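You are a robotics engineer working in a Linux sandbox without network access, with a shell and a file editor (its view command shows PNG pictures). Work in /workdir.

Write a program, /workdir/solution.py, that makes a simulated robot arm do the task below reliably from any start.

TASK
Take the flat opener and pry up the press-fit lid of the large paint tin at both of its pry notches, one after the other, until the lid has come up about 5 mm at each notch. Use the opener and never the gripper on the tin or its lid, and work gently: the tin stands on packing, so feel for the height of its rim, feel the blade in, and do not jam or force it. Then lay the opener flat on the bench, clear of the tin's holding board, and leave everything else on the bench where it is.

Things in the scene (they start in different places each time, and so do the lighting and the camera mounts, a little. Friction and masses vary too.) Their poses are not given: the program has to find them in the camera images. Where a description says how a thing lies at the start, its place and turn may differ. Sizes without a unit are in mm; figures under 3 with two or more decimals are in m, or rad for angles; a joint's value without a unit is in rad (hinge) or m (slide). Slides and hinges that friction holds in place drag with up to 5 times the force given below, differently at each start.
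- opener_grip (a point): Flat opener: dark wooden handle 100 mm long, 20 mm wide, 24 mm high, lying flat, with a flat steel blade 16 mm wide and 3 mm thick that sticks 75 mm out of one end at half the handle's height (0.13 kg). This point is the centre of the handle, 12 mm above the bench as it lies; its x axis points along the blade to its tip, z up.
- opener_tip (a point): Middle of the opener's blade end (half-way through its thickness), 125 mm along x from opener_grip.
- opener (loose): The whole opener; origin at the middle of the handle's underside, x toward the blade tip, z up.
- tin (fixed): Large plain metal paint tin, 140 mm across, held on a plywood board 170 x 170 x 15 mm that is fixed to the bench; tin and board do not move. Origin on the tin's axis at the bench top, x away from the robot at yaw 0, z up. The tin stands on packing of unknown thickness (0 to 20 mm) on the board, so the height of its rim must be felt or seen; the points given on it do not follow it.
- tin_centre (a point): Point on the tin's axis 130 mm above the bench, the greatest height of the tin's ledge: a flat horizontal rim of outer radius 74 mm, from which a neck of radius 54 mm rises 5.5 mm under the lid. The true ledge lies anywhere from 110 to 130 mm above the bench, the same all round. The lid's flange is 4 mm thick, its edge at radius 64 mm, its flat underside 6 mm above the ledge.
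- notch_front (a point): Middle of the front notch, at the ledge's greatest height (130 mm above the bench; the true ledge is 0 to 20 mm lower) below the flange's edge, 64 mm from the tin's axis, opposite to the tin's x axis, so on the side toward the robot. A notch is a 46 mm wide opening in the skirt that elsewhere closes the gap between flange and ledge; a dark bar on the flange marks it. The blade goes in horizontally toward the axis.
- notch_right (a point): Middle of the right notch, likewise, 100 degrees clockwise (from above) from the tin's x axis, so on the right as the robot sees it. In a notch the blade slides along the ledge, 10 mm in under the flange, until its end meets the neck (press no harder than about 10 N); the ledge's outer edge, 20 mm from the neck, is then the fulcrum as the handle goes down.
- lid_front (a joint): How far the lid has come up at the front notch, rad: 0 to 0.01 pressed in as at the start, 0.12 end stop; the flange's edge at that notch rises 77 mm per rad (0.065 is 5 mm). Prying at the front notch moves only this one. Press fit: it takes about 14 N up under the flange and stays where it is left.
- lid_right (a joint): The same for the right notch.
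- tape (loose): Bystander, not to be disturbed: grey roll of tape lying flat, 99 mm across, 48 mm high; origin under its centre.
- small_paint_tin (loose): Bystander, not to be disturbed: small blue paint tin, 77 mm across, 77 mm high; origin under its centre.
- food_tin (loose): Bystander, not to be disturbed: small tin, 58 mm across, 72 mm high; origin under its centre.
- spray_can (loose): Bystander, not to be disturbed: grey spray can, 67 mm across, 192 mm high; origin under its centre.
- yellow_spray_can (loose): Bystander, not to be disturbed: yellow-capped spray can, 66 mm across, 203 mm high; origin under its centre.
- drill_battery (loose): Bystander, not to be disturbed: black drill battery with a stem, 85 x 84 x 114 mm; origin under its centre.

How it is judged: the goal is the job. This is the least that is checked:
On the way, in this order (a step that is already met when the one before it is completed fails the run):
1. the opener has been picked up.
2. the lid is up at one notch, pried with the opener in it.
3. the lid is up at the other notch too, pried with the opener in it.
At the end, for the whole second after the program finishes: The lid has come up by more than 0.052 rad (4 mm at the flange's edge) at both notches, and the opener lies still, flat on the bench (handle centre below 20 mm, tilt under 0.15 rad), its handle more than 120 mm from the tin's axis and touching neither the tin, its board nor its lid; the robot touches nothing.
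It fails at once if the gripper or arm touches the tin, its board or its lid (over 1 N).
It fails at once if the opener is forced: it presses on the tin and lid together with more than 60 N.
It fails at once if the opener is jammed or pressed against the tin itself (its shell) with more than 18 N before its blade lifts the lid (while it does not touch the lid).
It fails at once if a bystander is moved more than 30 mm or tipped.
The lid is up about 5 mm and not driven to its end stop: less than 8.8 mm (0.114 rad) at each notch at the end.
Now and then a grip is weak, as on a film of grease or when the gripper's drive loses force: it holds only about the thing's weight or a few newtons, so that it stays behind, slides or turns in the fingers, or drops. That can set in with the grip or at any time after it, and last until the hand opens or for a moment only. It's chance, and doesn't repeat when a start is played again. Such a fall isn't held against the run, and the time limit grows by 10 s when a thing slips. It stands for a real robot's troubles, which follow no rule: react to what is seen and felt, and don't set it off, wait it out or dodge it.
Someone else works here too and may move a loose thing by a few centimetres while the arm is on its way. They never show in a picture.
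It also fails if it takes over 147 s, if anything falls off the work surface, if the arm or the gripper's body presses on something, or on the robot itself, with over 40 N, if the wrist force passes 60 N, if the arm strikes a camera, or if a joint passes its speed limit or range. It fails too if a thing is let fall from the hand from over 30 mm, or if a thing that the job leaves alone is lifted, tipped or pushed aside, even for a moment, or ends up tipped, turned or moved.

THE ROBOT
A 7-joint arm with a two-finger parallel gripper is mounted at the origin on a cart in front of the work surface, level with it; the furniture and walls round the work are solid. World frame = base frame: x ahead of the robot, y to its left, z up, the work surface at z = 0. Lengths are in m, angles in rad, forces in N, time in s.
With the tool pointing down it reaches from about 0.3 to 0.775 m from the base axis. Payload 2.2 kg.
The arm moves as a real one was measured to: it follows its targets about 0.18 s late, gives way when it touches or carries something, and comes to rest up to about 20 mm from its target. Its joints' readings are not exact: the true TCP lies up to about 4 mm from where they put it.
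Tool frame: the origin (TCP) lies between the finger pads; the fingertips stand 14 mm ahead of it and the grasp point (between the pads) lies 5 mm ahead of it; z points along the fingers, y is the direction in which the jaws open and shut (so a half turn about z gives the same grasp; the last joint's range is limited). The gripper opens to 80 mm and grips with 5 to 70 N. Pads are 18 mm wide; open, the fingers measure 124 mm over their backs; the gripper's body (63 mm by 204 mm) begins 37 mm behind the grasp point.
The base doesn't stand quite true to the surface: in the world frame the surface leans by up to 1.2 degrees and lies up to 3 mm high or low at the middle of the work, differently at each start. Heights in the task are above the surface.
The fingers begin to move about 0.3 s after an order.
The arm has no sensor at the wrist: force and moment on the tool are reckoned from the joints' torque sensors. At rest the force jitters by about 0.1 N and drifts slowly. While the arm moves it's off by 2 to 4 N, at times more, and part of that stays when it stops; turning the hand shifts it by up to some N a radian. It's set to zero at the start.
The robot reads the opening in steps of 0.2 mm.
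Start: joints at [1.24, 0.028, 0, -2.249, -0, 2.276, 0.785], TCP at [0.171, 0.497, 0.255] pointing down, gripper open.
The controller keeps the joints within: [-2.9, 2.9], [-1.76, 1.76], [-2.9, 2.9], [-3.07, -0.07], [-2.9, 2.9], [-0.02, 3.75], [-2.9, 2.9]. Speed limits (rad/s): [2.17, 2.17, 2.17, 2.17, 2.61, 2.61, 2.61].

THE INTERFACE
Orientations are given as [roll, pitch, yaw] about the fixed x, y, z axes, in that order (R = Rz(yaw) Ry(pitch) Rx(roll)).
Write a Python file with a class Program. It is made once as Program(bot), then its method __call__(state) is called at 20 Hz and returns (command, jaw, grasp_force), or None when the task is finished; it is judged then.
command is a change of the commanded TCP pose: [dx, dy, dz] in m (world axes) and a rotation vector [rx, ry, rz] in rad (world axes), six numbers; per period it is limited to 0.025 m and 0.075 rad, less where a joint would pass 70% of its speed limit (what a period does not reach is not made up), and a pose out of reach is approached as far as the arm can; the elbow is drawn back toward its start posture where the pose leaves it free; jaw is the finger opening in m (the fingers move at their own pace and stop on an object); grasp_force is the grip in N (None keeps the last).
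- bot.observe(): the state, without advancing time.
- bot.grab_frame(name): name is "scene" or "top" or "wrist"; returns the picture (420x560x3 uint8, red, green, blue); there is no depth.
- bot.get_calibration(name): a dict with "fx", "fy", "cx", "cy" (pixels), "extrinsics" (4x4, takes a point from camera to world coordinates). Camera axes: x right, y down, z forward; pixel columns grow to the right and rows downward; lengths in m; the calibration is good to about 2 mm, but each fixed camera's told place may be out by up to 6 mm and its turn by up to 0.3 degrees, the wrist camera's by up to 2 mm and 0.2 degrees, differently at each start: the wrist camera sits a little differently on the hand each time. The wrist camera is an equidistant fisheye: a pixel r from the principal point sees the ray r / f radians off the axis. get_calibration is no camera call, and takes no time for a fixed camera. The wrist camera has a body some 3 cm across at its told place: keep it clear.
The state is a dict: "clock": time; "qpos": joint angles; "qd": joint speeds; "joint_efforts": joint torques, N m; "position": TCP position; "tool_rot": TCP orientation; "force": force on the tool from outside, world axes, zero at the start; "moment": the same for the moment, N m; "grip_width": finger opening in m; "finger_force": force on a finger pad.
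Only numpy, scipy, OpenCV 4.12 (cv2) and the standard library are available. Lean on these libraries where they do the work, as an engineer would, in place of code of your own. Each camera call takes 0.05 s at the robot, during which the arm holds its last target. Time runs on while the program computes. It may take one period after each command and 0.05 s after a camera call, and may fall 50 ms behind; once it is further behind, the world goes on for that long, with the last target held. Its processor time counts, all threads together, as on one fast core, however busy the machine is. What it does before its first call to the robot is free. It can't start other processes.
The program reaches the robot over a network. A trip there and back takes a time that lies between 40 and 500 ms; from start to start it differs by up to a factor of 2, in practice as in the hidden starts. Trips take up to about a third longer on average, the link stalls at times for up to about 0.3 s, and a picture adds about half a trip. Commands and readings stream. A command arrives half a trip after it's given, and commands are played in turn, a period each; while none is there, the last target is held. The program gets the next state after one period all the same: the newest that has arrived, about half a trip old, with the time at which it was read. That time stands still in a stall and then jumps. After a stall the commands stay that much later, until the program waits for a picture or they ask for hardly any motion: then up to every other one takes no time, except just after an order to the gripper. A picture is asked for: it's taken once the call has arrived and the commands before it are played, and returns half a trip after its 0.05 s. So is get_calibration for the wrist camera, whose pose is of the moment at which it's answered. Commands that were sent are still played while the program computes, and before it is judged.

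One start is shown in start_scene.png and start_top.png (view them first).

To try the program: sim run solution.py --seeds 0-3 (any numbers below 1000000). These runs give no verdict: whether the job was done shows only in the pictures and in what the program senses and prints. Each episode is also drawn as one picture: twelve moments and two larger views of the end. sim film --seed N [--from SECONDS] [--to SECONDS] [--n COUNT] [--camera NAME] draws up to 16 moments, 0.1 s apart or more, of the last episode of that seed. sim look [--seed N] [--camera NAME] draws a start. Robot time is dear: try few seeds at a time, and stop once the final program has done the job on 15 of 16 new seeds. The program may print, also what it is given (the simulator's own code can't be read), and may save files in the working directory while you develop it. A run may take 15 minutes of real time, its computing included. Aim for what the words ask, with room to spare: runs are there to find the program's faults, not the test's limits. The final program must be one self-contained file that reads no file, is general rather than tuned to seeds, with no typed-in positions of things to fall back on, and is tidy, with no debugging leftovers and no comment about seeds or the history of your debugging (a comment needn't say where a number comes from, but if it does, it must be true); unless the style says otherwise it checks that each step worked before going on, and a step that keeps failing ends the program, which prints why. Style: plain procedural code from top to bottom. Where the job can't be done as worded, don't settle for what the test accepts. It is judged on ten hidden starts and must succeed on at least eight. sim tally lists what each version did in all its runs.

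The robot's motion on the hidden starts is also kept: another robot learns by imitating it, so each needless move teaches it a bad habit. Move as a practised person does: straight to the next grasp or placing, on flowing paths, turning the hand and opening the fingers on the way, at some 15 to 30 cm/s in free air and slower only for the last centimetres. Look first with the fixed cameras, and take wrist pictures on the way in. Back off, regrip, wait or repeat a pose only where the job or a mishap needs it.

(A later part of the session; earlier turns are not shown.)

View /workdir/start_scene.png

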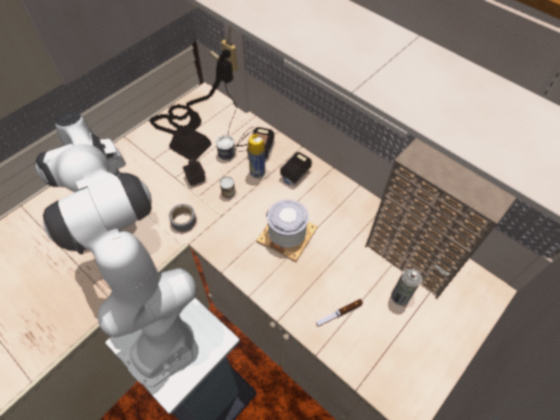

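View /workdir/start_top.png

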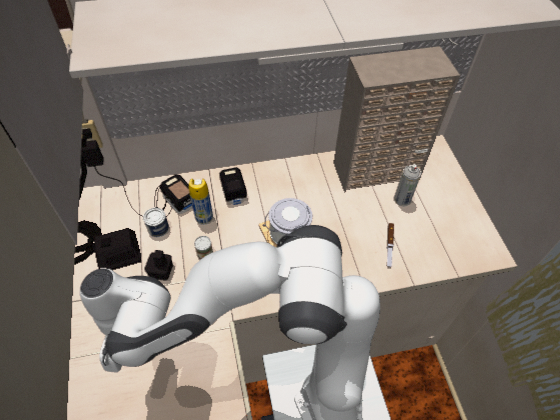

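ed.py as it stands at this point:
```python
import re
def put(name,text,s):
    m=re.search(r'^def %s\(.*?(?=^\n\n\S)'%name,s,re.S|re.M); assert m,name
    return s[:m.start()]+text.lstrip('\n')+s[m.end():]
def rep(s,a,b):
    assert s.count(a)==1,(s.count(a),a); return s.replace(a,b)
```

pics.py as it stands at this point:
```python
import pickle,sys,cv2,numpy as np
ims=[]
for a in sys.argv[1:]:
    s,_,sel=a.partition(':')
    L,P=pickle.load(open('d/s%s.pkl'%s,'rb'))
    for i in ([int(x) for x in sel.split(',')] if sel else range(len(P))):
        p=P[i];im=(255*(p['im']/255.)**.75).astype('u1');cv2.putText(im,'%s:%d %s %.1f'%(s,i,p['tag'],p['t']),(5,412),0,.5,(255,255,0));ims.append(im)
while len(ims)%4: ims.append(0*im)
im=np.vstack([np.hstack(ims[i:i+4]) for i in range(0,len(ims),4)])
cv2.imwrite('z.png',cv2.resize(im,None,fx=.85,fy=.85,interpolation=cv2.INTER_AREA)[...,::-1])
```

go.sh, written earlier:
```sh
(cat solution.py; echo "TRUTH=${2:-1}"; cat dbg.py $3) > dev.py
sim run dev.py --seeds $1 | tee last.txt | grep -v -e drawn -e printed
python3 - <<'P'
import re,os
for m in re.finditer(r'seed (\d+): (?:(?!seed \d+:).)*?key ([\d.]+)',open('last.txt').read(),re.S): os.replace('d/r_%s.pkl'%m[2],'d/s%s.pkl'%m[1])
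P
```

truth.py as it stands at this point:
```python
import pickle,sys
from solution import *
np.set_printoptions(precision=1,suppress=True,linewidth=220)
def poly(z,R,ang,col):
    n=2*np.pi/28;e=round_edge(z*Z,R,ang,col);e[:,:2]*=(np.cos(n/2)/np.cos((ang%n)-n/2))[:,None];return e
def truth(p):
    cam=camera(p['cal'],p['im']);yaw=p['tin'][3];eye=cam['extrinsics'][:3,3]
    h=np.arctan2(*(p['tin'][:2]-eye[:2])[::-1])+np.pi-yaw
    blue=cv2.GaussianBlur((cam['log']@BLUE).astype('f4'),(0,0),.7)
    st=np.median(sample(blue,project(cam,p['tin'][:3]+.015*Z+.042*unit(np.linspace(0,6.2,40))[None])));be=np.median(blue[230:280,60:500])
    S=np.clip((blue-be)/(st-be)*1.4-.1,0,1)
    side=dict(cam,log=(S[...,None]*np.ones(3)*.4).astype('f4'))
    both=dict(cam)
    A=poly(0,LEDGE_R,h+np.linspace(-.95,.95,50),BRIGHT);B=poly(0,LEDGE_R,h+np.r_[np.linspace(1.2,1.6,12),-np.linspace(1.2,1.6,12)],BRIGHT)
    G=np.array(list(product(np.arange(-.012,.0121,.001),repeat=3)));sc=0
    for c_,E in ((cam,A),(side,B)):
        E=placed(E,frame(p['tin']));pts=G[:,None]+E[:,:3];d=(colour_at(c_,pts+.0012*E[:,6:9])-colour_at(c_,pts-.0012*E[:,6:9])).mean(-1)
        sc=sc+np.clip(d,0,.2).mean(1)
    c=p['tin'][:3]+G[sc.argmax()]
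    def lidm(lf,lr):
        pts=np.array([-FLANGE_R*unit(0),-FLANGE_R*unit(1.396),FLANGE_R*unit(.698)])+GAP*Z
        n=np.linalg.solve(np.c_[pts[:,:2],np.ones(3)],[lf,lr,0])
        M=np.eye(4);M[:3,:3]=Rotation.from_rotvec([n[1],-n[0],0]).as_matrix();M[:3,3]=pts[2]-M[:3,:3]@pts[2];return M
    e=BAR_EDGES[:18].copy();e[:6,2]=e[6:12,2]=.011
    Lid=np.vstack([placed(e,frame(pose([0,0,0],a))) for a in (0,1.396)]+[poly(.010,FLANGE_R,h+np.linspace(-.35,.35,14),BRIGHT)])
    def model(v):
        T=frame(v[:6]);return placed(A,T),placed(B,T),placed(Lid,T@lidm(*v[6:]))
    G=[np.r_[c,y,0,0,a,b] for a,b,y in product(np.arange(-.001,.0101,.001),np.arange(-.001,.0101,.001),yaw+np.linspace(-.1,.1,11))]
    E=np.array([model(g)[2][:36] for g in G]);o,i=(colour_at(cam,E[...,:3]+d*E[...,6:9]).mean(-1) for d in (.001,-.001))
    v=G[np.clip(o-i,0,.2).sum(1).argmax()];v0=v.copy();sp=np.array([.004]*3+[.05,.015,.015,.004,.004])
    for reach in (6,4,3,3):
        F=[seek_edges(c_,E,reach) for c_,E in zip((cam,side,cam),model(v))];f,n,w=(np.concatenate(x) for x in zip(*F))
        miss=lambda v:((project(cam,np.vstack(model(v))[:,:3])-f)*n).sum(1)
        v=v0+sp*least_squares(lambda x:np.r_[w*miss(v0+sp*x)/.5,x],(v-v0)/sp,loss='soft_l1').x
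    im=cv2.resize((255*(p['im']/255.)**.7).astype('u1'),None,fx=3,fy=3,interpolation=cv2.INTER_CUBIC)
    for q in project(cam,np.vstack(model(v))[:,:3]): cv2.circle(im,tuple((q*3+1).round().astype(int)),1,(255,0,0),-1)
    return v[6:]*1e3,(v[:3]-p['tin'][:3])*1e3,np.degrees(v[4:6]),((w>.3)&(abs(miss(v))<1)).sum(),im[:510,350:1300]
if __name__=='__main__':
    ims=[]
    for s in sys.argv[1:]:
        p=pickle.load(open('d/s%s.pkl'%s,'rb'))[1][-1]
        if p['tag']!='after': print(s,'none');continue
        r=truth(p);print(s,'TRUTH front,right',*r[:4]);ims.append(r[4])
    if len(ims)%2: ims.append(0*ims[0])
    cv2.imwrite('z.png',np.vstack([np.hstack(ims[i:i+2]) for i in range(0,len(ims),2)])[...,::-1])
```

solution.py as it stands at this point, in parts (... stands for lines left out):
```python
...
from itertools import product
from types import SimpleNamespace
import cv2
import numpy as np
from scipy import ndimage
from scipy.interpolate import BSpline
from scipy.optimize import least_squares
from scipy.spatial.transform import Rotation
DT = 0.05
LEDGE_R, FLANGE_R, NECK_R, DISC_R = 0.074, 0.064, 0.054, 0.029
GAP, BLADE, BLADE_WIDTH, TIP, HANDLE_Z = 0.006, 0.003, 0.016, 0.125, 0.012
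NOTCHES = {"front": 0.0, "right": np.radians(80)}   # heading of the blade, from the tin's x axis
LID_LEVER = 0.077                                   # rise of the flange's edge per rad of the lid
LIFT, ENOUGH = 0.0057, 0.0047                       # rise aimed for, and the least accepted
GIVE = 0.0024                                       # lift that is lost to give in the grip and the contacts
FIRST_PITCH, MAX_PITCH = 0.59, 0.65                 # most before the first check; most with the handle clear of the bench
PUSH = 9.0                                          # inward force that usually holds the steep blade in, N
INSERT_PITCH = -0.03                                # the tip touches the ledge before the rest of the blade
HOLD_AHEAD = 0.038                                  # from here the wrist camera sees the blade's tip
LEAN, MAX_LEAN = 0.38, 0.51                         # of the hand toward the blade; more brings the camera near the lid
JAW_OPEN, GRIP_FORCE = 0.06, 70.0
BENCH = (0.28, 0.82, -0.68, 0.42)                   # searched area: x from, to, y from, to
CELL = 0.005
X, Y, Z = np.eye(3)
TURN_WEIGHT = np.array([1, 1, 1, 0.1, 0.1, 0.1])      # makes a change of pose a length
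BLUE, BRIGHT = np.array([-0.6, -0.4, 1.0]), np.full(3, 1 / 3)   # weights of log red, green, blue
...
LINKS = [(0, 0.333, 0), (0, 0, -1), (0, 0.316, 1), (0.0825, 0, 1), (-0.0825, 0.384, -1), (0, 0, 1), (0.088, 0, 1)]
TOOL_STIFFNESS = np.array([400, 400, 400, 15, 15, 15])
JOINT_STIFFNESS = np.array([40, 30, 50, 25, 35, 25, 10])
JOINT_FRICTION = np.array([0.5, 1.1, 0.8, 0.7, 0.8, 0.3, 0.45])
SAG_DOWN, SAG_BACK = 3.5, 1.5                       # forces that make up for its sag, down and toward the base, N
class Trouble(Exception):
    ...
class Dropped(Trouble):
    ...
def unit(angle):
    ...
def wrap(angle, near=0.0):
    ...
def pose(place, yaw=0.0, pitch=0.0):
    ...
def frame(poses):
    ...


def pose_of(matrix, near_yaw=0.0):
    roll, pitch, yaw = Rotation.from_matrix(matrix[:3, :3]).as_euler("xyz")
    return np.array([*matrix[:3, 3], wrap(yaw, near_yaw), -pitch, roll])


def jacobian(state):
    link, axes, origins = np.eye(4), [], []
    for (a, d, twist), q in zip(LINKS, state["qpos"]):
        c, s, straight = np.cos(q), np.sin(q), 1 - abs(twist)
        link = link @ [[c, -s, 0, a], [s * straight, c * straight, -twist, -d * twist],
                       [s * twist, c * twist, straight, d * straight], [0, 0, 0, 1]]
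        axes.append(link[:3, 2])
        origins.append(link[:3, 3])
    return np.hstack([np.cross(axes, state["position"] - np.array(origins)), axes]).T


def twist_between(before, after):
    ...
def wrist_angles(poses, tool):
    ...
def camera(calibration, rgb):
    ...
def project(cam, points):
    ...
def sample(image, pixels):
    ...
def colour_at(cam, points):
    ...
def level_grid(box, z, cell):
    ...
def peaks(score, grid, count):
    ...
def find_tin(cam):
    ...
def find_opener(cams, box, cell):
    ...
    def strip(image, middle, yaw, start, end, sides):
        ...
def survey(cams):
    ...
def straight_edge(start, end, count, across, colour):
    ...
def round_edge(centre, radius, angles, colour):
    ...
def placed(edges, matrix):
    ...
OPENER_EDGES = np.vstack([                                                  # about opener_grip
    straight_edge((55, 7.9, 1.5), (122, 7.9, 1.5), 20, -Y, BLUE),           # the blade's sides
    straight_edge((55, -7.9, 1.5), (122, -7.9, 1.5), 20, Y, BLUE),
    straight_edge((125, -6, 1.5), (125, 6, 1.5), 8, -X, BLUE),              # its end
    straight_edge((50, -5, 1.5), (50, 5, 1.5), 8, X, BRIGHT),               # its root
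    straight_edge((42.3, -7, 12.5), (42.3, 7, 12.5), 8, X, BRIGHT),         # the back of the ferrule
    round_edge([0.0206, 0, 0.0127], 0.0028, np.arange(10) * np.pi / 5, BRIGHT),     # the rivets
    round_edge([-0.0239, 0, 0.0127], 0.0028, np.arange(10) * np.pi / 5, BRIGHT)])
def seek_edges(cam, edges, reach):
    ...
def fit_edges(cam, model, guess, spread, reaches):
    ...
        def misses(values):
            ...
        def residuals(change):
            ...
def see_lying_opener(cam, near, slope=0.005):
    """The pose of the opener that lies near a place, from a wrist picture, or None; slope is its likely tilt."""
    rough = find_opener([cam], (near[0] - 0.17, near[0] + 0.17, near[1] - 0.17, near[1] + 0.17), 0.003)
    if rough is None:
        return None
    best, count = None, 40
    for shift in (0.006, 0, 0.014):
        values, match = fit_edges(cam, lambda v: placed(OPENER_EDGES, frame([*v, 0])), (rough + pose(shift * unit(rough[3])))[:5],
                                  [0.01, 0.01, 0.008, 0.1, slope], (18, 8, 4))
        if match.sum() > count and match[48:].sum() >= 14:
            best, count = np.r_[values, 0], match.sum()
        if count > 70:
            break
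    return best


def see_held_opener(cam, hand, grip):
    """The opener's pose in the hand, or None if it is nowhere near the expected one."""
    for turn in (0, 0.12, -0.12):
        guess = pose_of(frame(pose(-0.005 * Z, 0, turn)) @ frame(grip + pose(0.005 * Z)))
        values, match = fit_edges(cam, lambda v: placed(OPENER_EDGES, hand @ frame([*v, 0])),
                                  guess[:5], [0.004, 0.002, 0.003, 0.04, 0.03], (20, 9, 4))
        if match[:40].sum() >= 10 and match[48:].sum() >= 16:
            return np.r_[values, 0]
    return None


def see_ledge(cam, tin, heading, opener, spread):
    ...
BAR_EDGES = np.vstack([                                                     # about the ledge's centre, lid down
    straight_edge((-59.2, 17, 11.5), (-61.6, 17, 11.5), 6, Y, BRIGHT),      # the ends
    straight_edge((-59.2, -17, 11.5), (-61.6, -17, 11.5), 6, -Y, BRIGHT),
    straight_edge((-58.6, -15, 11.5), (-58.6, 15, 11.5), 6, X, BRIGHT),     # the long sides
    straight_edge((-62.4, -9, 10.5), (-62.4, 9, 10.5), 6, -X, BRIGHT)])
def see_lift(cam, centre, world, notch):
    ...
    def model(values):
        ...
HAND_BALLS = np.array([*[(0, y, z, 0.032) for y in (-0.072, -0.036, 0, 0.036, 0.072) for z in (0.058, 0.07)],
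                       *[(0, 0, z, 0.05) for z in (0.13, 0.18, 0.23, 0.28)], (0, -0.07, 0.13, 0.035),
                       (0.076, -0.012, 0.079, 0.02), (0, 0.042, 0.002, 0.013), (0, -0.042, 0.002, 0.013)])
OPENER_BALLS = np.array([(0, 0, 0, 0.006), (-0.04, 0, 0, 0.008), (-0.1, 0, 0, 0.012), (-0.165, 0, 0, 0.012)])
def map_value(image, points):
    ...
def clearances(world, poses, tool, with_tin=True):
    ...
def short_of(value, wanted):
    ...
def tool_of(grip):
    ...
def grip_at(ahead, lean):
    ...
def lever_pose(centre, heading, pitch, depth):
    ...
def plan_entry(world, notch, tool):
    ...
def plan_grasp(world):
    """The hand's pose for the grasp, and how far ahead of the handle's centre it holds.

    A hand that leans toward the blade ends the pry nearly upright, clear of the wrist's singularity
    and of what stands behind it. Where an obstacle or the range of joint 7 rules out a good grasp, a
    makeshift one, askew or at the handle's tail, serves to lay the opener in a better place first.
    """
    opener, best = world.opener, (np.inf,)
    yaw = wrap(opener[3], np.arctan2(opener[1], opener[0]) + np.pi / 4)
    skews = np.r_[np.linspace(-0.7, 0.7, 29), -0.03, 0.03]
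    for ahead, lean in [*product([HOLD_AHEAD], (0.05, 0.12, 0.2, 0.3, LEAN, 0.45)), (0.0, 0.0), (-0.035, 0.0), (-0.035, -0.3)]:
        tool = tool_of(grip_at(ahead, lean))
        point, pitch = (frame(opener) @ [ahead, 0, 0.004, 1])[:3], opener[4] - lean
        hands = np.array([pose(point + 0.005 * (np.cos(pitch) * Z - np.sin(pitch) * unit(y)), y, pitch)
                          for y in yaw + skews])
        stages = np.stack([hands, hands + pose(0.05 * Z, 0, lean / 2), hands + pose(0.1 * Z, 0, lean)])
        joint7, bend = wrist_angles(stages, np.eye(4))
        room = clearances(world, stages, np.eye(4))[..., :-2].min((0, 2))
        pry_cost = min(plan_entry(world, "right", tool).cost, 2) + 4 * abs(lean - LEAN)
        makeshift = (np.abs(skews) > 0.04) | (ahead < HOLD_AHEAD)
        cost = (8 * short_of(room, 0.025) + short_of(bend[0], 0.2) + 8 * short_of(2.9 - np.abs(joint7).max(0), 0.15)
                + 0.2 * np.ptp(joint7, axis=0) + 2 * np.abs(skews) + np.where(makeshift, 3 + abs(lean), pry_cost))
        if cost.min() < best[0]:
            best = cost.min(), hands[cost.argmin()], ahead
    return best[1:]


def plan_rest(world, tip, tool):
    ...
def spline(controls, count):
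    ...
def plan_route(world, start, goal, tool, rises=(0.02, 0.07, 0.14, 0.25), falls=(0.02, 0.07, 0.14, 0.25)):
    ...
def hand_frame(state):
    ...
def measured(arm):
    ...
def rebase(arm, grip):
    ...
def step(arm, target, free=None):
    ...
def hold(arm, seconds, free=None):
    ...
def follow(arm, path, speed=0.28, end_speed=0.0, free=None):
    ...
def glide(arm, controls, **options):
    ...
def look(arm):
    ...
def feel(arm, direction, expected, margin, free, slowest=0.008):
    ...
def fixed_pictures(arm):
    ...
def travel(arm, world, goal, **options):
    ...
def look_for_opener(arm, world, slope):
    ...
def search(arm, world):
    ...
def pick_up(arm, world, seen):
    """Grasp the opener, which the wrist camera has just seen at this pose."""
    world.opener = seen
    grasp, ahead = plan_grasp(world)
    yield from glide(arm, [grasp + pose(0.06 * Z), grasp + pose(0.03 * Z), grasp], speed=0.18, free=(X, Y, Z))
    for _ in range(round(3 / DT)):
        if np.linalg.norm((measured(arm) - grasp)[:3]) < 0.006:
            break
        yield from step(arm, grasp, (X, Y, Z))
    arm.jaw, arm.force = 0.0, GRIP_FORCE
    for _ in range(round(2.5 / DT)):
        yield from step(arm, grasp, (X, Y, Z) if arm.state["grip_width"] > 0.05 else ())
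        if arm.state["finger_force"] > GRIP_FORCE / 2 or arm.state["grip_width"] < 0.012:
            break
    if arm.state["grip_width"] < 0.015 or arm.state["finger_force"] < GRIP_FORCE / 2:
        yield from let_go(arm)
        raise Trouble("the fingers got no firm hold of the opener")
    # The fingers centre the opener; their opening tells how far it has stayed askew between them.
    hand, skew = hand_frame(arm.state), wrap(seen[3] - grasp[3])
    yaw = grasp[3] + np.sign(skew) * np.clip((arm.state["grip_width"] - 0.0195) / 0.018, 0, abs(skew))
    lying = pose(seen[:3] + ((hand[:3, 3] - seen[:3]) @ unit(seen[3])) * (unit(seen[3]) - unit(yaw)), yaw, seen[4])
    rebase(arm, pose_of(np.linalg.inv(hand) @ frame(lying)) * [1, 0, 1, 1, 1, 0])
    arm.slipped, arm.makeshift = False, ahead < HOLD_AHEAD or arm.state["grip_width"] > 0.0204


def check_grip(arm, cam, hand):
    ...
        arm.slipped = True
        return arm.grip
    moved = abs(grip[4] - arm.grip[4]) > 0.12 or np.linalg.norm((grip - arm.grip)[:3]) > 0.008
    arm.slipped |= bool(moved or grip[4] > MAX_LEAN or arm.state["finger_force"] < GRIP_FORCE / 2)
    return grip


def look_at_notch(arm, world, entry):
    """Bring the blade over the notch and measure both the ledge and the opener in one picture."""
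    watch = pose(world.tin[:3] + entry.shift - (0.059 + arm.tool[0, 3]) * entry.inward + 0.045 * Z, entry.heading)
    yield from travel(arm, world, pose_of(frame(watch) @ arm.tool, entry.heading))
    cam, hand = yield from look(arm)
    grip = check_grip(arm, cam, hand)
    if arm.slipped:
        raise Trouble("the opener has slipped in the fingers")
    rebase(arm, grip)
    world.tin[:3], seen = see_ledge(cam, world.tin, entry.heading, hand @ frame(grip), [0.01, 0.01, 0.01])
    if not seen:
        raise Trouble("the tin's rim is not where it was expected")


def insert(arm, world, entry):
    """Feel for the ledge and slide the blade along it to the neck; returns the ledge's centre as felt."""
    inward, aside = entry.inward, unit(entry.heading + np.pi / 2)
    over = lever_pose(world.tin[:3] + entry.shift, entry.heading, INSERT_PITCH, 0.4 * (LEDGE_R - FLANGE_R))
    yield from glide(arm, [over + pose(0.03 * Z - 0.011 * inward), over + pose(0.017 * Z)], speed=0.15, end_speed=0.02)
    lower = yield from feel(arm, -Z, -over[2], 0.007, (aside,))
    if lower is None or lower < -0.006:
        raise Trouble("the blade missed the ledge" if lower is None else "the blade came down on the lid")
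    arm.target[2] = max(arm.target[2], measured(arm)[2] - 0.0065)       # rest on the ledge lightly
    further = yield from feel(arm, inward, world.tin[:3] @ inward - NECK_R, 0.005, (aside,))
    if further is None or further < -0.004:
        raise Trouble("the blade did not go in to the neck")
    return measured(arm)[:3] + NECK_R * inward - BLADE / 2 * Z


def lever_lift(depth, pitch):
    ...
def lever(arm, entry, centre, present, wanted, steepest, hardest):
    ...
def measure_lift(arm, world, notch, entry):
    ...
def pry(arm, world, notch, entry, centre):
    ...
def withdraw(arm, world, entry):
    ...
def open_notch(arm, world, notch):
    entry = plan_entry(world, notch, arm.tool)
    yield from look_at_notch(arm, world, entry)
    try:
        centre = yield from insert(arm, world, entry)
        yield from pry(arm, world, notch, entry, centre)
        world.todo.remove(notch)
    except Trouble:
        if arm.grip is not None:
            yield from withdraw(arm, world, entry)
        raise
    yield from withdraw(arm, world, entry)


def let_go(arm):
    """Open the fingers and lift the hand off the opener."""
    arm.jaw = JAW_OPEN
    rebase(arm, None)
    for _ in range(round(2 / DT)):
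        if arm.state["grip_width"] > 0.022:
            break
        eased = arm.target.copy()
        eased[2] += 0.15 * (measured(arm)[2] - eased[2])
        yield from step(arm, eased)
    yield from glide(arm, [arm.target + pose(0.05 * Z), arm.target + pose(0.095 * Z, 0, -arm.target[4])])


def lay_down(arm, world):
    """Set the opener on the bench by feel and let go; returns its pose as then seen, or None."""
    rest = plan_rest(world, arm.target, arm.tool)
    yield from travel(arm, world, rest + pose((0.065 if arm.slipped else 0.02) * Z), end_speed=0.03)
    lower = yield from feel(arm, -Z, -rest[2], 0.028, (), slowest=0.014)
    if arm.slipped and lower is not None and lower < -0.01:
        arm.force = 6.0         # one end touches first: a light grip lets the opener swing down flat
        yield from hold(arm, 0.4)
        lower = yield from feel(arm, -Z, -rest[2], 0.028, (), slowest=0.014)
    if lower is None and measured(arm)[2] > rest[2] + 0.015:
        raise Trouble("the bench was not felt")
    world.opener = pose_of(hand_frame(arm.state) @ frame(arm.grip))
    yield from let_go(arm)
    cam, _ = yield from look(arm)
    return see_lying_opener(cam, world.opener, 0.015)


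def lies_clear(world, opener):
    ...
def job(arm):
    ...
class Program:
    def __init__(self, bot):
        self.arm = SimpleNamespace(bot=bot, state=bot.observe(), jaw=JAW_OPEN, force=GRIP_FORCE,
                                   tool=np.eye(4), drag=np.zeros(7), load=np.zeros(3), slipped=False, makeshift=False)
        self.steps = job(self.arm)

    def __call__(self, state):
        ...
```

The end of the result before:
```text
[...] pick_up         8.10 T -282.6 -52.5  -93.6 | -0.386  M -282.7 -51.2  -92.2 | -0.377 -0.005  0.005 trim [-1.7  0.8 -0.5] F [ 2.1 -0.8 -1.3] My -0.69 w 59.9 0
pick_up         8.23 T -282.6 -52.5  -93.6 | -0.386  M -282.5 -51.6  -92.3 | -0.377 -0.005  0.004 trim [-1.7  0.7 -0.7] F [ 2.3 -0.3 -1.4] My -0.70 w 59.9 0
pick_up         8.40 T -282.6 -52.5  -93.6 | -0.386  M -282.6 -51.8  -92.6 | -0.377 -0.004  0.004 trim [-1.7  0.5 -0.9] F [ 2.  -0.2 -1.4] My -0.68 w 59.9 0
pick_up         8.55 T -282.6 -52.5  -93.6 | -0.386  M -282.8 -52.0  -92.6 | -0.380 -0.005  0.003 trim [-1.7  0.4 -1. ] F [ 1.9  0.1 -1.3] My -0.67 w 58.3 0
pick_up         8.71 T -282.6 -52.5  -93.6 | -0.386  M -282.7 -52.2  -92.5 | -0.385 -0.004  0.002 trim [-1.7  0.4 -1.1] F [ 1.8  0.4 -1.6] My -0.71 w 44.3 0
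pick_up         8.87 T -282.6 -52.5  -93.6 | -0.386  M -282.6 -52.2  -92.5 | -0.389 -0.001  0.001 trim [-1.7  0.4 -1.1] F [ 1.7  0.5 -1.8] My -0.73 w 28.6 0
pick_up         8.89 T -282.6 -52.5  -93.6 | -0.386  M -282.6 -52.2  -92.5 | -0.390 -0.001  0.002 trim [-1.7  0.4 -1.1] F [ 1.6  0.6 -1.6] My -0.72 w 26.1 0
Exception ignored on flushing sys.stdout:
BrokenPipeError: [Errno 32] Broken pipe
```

```bash
cd /workdir && cat > e8.py <<'E'
from ed import *
s=open('solution.py').read()
if 'def turned' not in s:
    s=rep(s,"        guess = pose_of(frame(pose(-0.005 * Z, 0, turn)) @ frame(grip + pose(0.005 * Z)))\n","")
    s=rep(s,"guess[:5], [0.004, 0.002, 0.003, 0.04, 0.03]","turned(grip, turn)[:5], [0.004, 0.002, 0.003, 0.04, 0.03]")
    s=rep(s,"def jacobian(state):",'''def turned(grip, angle):
    """The opener's pose in the hand after it has turned nose up between the pads."""
    return pose_of(frame(pose(-0.005 * Z, 0, angle)) @ frame(grip + pose(0.005 * Z)))


def jacobian(state):''')
    s=rep(s,"0.007, (aside,))","0.009, (aside,))")
    s=rep(s,"""    arm.target[2] = max(""","""    if lower > 0.0035:          # the opener has turned a little between the pads before it bore
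        rebase(arm, turned(arm.grip, lower / (TIP - HOLD_AHEAD)))
    arm.target[2] = max(""")
    s=rep(s,"0.3, LEAN, 0.45)","0.3, LEAN)")
    s=rep(s,"LEAN, MAX_LEAN = 0.38, 0.51 ","LEAN, MAX_LEAN = 0.38, 0.52 ")
    open('solution.py','w').write(s)
E
python3 e8.py; cat > weak.py <<'E'

_P2=Program
class Program(_P2):
    """Emulated mishaps, chosen by the scene camera's height."""
    t0=None;over=False
    def __call__(s,st):
        k='%.8f'%s.arm.bot.get_calibration('scene')['extrinsics'][2,3]
        tag,delay,kind=PLAN[k]
        if s.t0 is None and LOG and tag in LOG[-1]['tag']: s.t0=st['clock']+delay
        on=s.t0 is not None and st['clock']>s.t0 and not s.over
        if on and kind=='weak':
            st=dict(st,finger_force=70.)
            ob=s.arm.bot.observe
        r=_P2.__call__(s,st)
        if r is None or not on: return r
        if kind=='weak':
            if r[1]>0: s.over=True;return r
            return r[0],r[1],5.
        if st['grip_width']>.0215 or st['clock']>s.t0+1: s.over=True;return r
        return r[0],.024,r[2]
_cg=check_grip
def check_grip(arm,cam,hand):
    arm.state=dict(arm.state,finger_force=70.); return _cg(arm,cam,hand)
PLAN={'1.42025187':('look_at_notch',0,'weak'),'1.46222574':('pry',.3,'weak'),'1.44007202':('look_at_notch',1.3,'drop'),'1.42126844':('withdraw',2.2,'drop')}
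E
sh go.sh 3,6,12,31 1 weak.py; grep picture last.txt
```

```text
seed 3: ran (75.43 s, 0.57 s of it while the program computed)
  peaks (forces smoothed over 0.04 s; joint_speed as a share of its limit): {'wrist_N': 11.78, 'joint_speed': 0.51}; upsets: ['opener was moved 25 mm at 5.6 s']
    At 17.9 s: the blade missed the ledge.
    At 20.4 s: the opener has slipped in the fingers.
    DBG right [-0.2 -1.7 28.1] [-0.8  1.5  0.2] bar 6.2 blade 5.7 depth 19.7 pitch 0.58 push 12.6 lean 0.40
    DBG front [-0.2  0.1 -7.1] [-0.   2.9  0.4] bar 3.3 blade 4.0 depth 19.5 pitch 0.50 push 8.0 lean 0.40
    DBG front [  1.1   2.2 -13.2] [-0.2  3.7  0.4] bar 5.6 blade 5.5 depth 19.5 pitch 0.61 push 6.1 lean 0.40
    Done. The lid is up by 5.5 mm (front), 6.0 mm (right)
    done at 69.3 lag 14
    key 1.42025187
seed 6: ran (58.06 s, 0.73 s of it while the program computed)
  peaks (forces smoothed over 0.04 s; joint_speed as a share of its limit): {'wrist_N': 8.79, 'joint_speed': 0.58}
    DBG right [0. 0. 0.] [-0.8  1.3 -0.4] bar 5.8 blade None depth 20.5 pitch 0.53 push 9.4 lean 0.40
    DBG front [ 0.4  0.8 -1.4] [0.4 3.1 0.8] bar 5.4 blade 4.9 depth 20.6 pitch 0.51 push 8.5 lean 0.41
    Done. The lid is up by 5.1 mm (front), 5.8 mm (right)
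    done at 52.4 lag 11
    key 1.46222574
seed 12: ran (83.65 s, 2.25 s of it while the program computed)
  peaks (forces smoothed over 0.04 s; joint_speed as a share of its limit): {'wrist_N': 9.32, 'joint_speed': 0.64}
    At 13.7 s: the opener has slipped in the fingers.
    At 13.8 s: the opener has left the fingers.
    At 28.1 s: the opener is not lying where it was expected.
    At 53.2 s: the opener is not lying where it was expected.
    At 77.8 s: the opener is not lying where it was expected.
    Giving up: too many steps have failed.
    done at 77.8 lag 10
    key 1.44007202
seed 31: ran (96.33 s, 2.41 s of it while the program computed)
  peaks (forces smoothed over 0.04 s; joint_speed as a share of its limit): {'wrist_N': 25.82, 'joint_speed': 0.57}; upsets: ['opener was moved 18 mm at 4.6 s']
    DBG right [0.4 0.2 4.8] [-1.1  1.3 -0.2] bar 5.5 blade 5.3 depth 20.9 pitch 0.52 push 8.6 lean 0.39
    At 25.2 s: the opener has slipped in the fingers.
    At 25.4 s: the opener has left the fingers.
    At 39.5 s: the opener is not lying where it was expected.
    At 66.4 s: the opener is not lying where it was expected.
    At 89.9 s: the opener has left the fingers.
    Giving up: too many steps have failed.
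    done at 89.9 lag 10
    key 1.42126844
4 run
3 TRUTH front,right [5.5 5.6] [-2.5  4.  -0.9] [-0.1  0.8] 107
6 TRUTH front,right [1.8 2.2] [-1.8  5.5 -2.6] [-2.  2.] 83
12 TRUTH front,right [ 0.3 -0.6] [-0.3  2.9  3.6] [-0.5  0.3] 100
31 TRUTH front,right [0.6 5.4] [-4.8  0.1  0.7] [-0.1  1.5] 104
seed 3 drawn, picture: /workdir/pics/film_70_3.png
seed 6 drawn, picture: /workdir/pics/film_70_6.png
seed 12 drawn, picture: /workdir/pics/film_70_12.png
seed 31 drawn, picture: /workdir/pics/film_70_31.png
```

```bash
cd /workdir && cp z.png z2.png; python3 pics.py 12:1,2,3,4 31:3,4,5,6,7,8,9,10 6:2,3,5,7
```

View /workdir/z.png

View /workdir/z2.png

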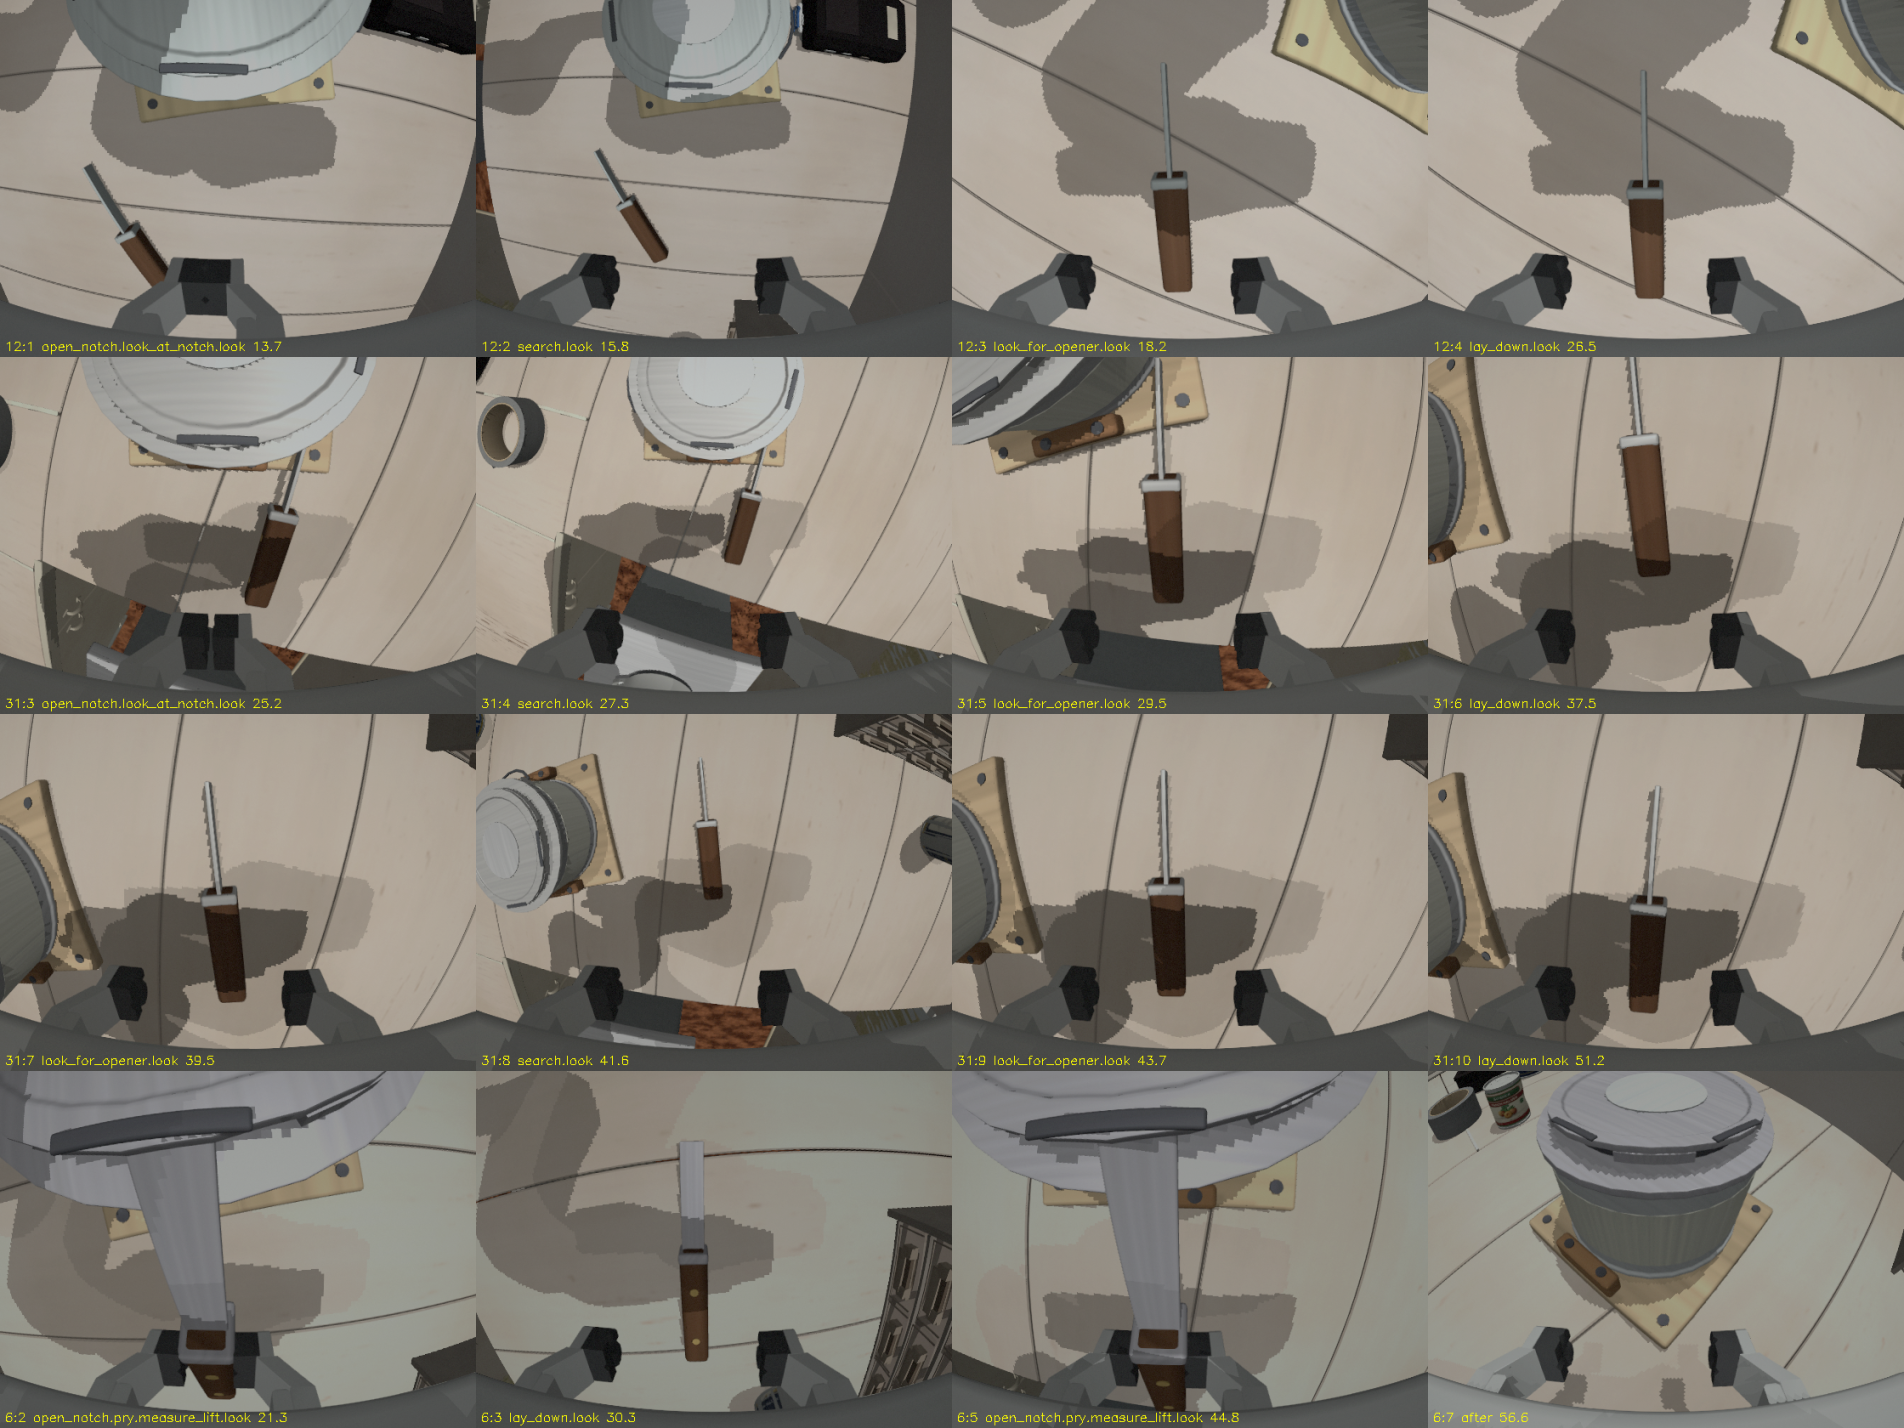

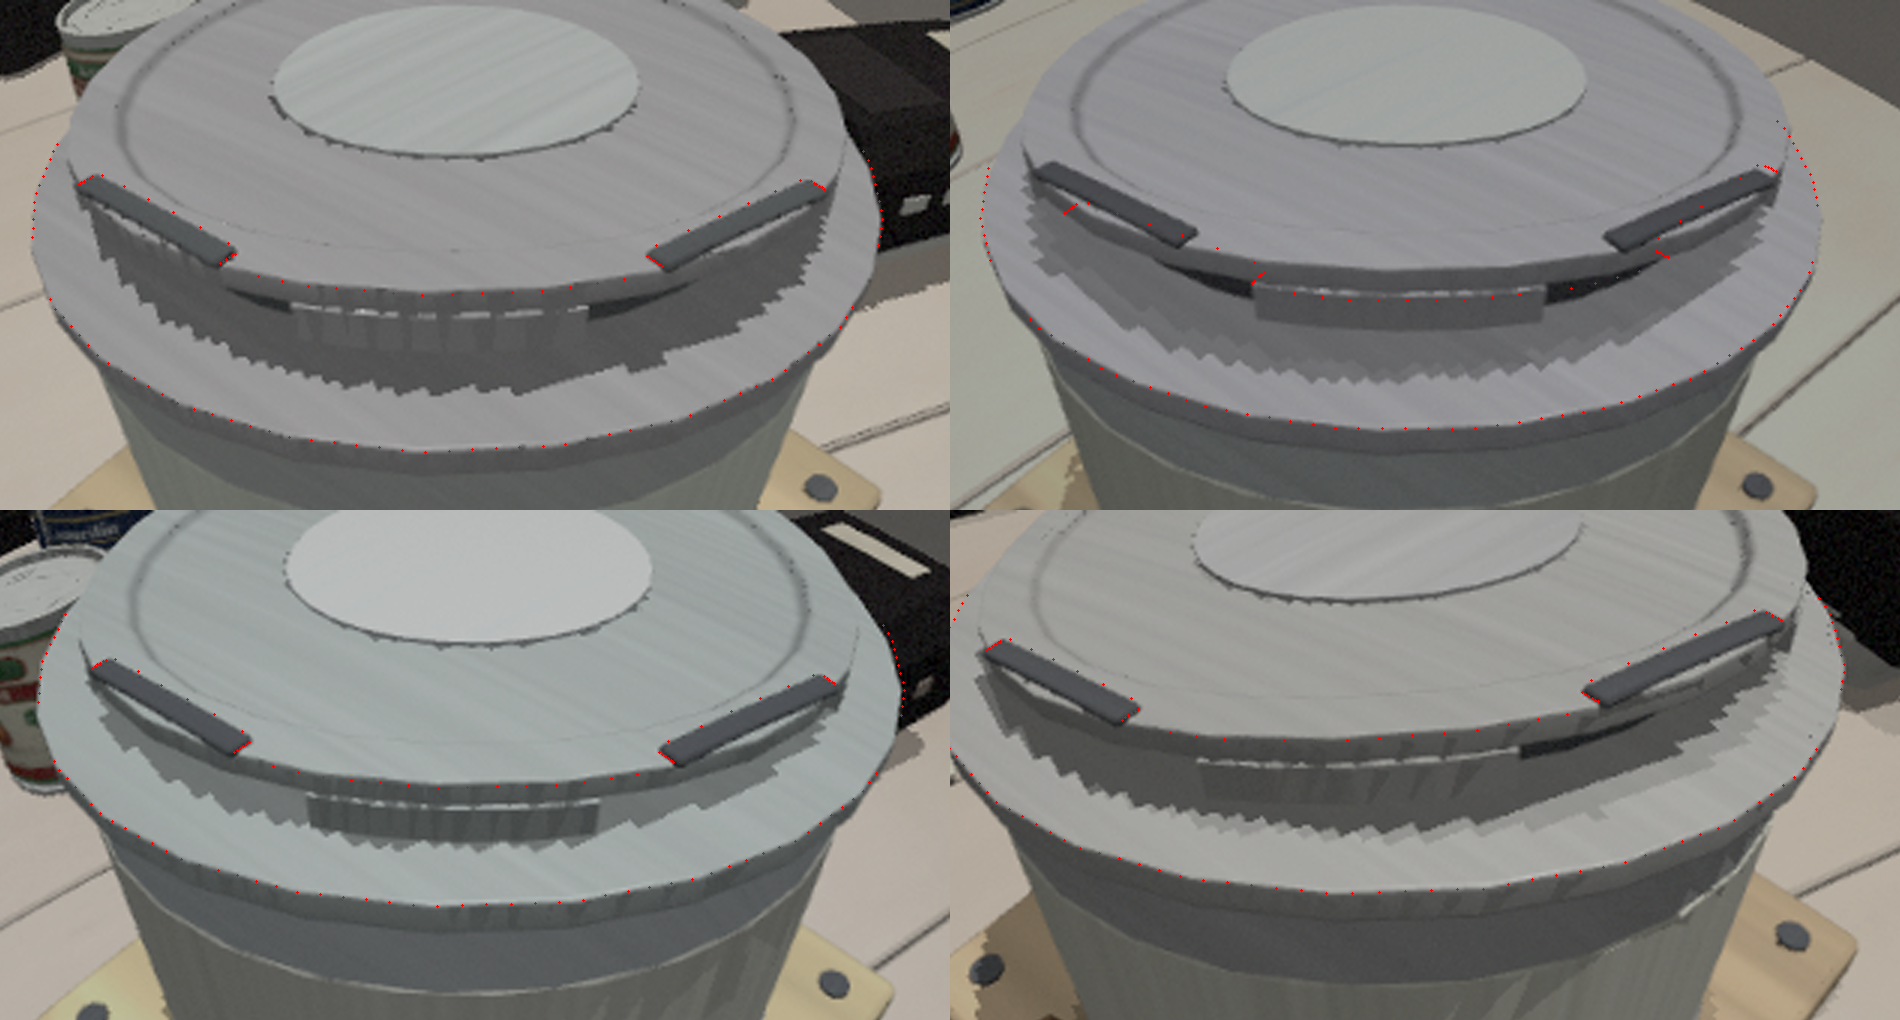

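```bash
cd /workdir && cp solution.py keep1.py && cat > e9.py <<'E'
from ed import *
s=open('solution.py').read()
s=rep(s,"""        if count > 70:
            break
    return best
""","""        if count > 70:
            break
    return rough if best is None and slope > 0.1 else best
""")
s=rep(s,"""    arm.slipped, arm.makeshift = False, ahead < HOLD_AHEAD or arm.state["grip_width"] > 0.0204
""","""    arm.slipped, arm.makeshift = False, ahead < HOLD_AHEAD or arm.state["grip_width"] > 0.0204
    arm.on_side = arm.state["grip_width"] > 0.022 + 0.018 * abs(skew)       # the handle is higher than it is wide
""")
s=rep(s,"""        yield from step(arm, eased)
    yield from glide(""","""        yield from step(arm, eased)
    if tip_over:
        yield from hold(arm, 0.3)
        left, start = unit(arm.target[3] + np.pi / 2), arm.target + pose(-0.018 * unit(arm.target[3]))
        yield from glide(arm, [start + pose(0.017 * left)], speed=0.05, end_speed=0.03)
        yield from glide(arm, [start + pose(0.034 * left + 0.015 * Z), start + pose(0.056 * left + 0.018 * Z)], speed=0.04)
    yield from glide(""")
s=rep(s,'''def let_go(arm):
    """Open the fingers and lift the hand off the opener."""''','''def let_go(arm, tip_over=False):
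    """Open the fingers and lift the hand off the opener; on the way, one finger can tip it over its long edge."""''')
s=rep(s,'arm.state["grip_width"] > 0.022:\n            break\n        eased','arm.state["grip_width"] > 0.03:\n            break\n        eased')
s=rep(s,"""    yield from let_go(arm)
    cam, _ = yield from look(arm)
    return see_lying_opener(cam, world.opener, 0.015)""","""    yield from let_go(arm, arm.on_side)
    cam, _ = yield from look(arm)
    return see_lying_opener(cam, world.opener, 0.15 if arm.on_side else 0.015)""")
s=rep(s,"slipped=False, makeshift=False","slipped=False, makeshift=False, on_side=False")
open('solution.py','w').write(s)
t=open('truth.py').read()
t=t.replace("E=np.array([model(g)[2][:36] for g in G])","G=[g for g in G if abs(g[3]-yaw)<.061];E=np.array([model(g)[2] for g in G])")
open('truth.py','w').write(t)
E
python3 e9.py; python3 truth.py 6; cat > weak2.py <<'E'
_po=pick_up;N=[0]
def pick_up(arm,w,seen):
    N[0]+=1
    if N[0]>4: raise SystemError
    yield from _po(arm,w,seen); print('width',arm.state['grip_width'],arm.on_side)
    if N[0]>1: arm.on_side=arm.makeshift=True
E
cat weak.py weak2.py > w3.py; sh go.sh 12,31 0 w3.py | grep -v -e File -e '^      ' -e Trace; python3 pics.py 12:3,4,5,6 31:5,6,7,8
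```

View /workdir/z.png

```text
6 TRUTH front,right [5.1 6.4] [-1.7  5.3 -2.6] [-2.4  1.7] 120
seed 12: ran (51.76 s, 1.17 s of it while the program computed)
  peaks (forces smoothed over 0.04 s; joint_speed as a share of its limit): {'wrist_N': 10.62, 'joint_speed': 0.54}
    SystemError
    width 0.019749 False
    At 13.7 s: the opener has slipped in the fingers.
    At 13.9 s: the opener has left the fingers.
    width 0.023607999999999997 True
    At 22.7 s: the opener has left the fingers.
    width 0.023607999999999997 True
    width 0.023607999999999997 True
    SystemError
    
    key 1.44007202
seed 31: ran (61.79 s, 1.18 s of it while the program computed)
  peaks (forces smoothed over 0.04 s; joint_speed as a share of its limit): {'wrist_N': 7.93, 'joint_speed': 0.5}; upsets: ['opener was moved 18 mm at 4.6 s']
    SystemError
    width 0.019521999999999998 False
    DBG right [0.4 0.2 4.9] [-1.1  1.3 -0.4] bar 5.5 blade 5.3 depth 20.9 pitch 0.52 push 8.6 lean 0.39
    At 25.2 s: the opener has slipped in the fingers.
    At 25.4 s: the opener has left the fingers.
    width 0.023607999999999997 True
    width 0.024516 True
    width 0.023607999999999997 True
    SystemError
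    
    key 1.42126844
2 run
12 none
31 none
Traceback (most recent call last):
  File "/workdir/truth.py", line 45, in <module>
    cv2.imwrite('z.png',np.vstack([np.hstack(ims[i:i+2]) for i in range(0,len(ims),2)])[...,::-1])
                        ~~~~~~~~~^^^^^^^^^^^^^^^^^^^^^^^^^^^^^^^^^^^^^^^^^^^^^^^^^^^^^^
ValueError: need at least one array to concatenate
```

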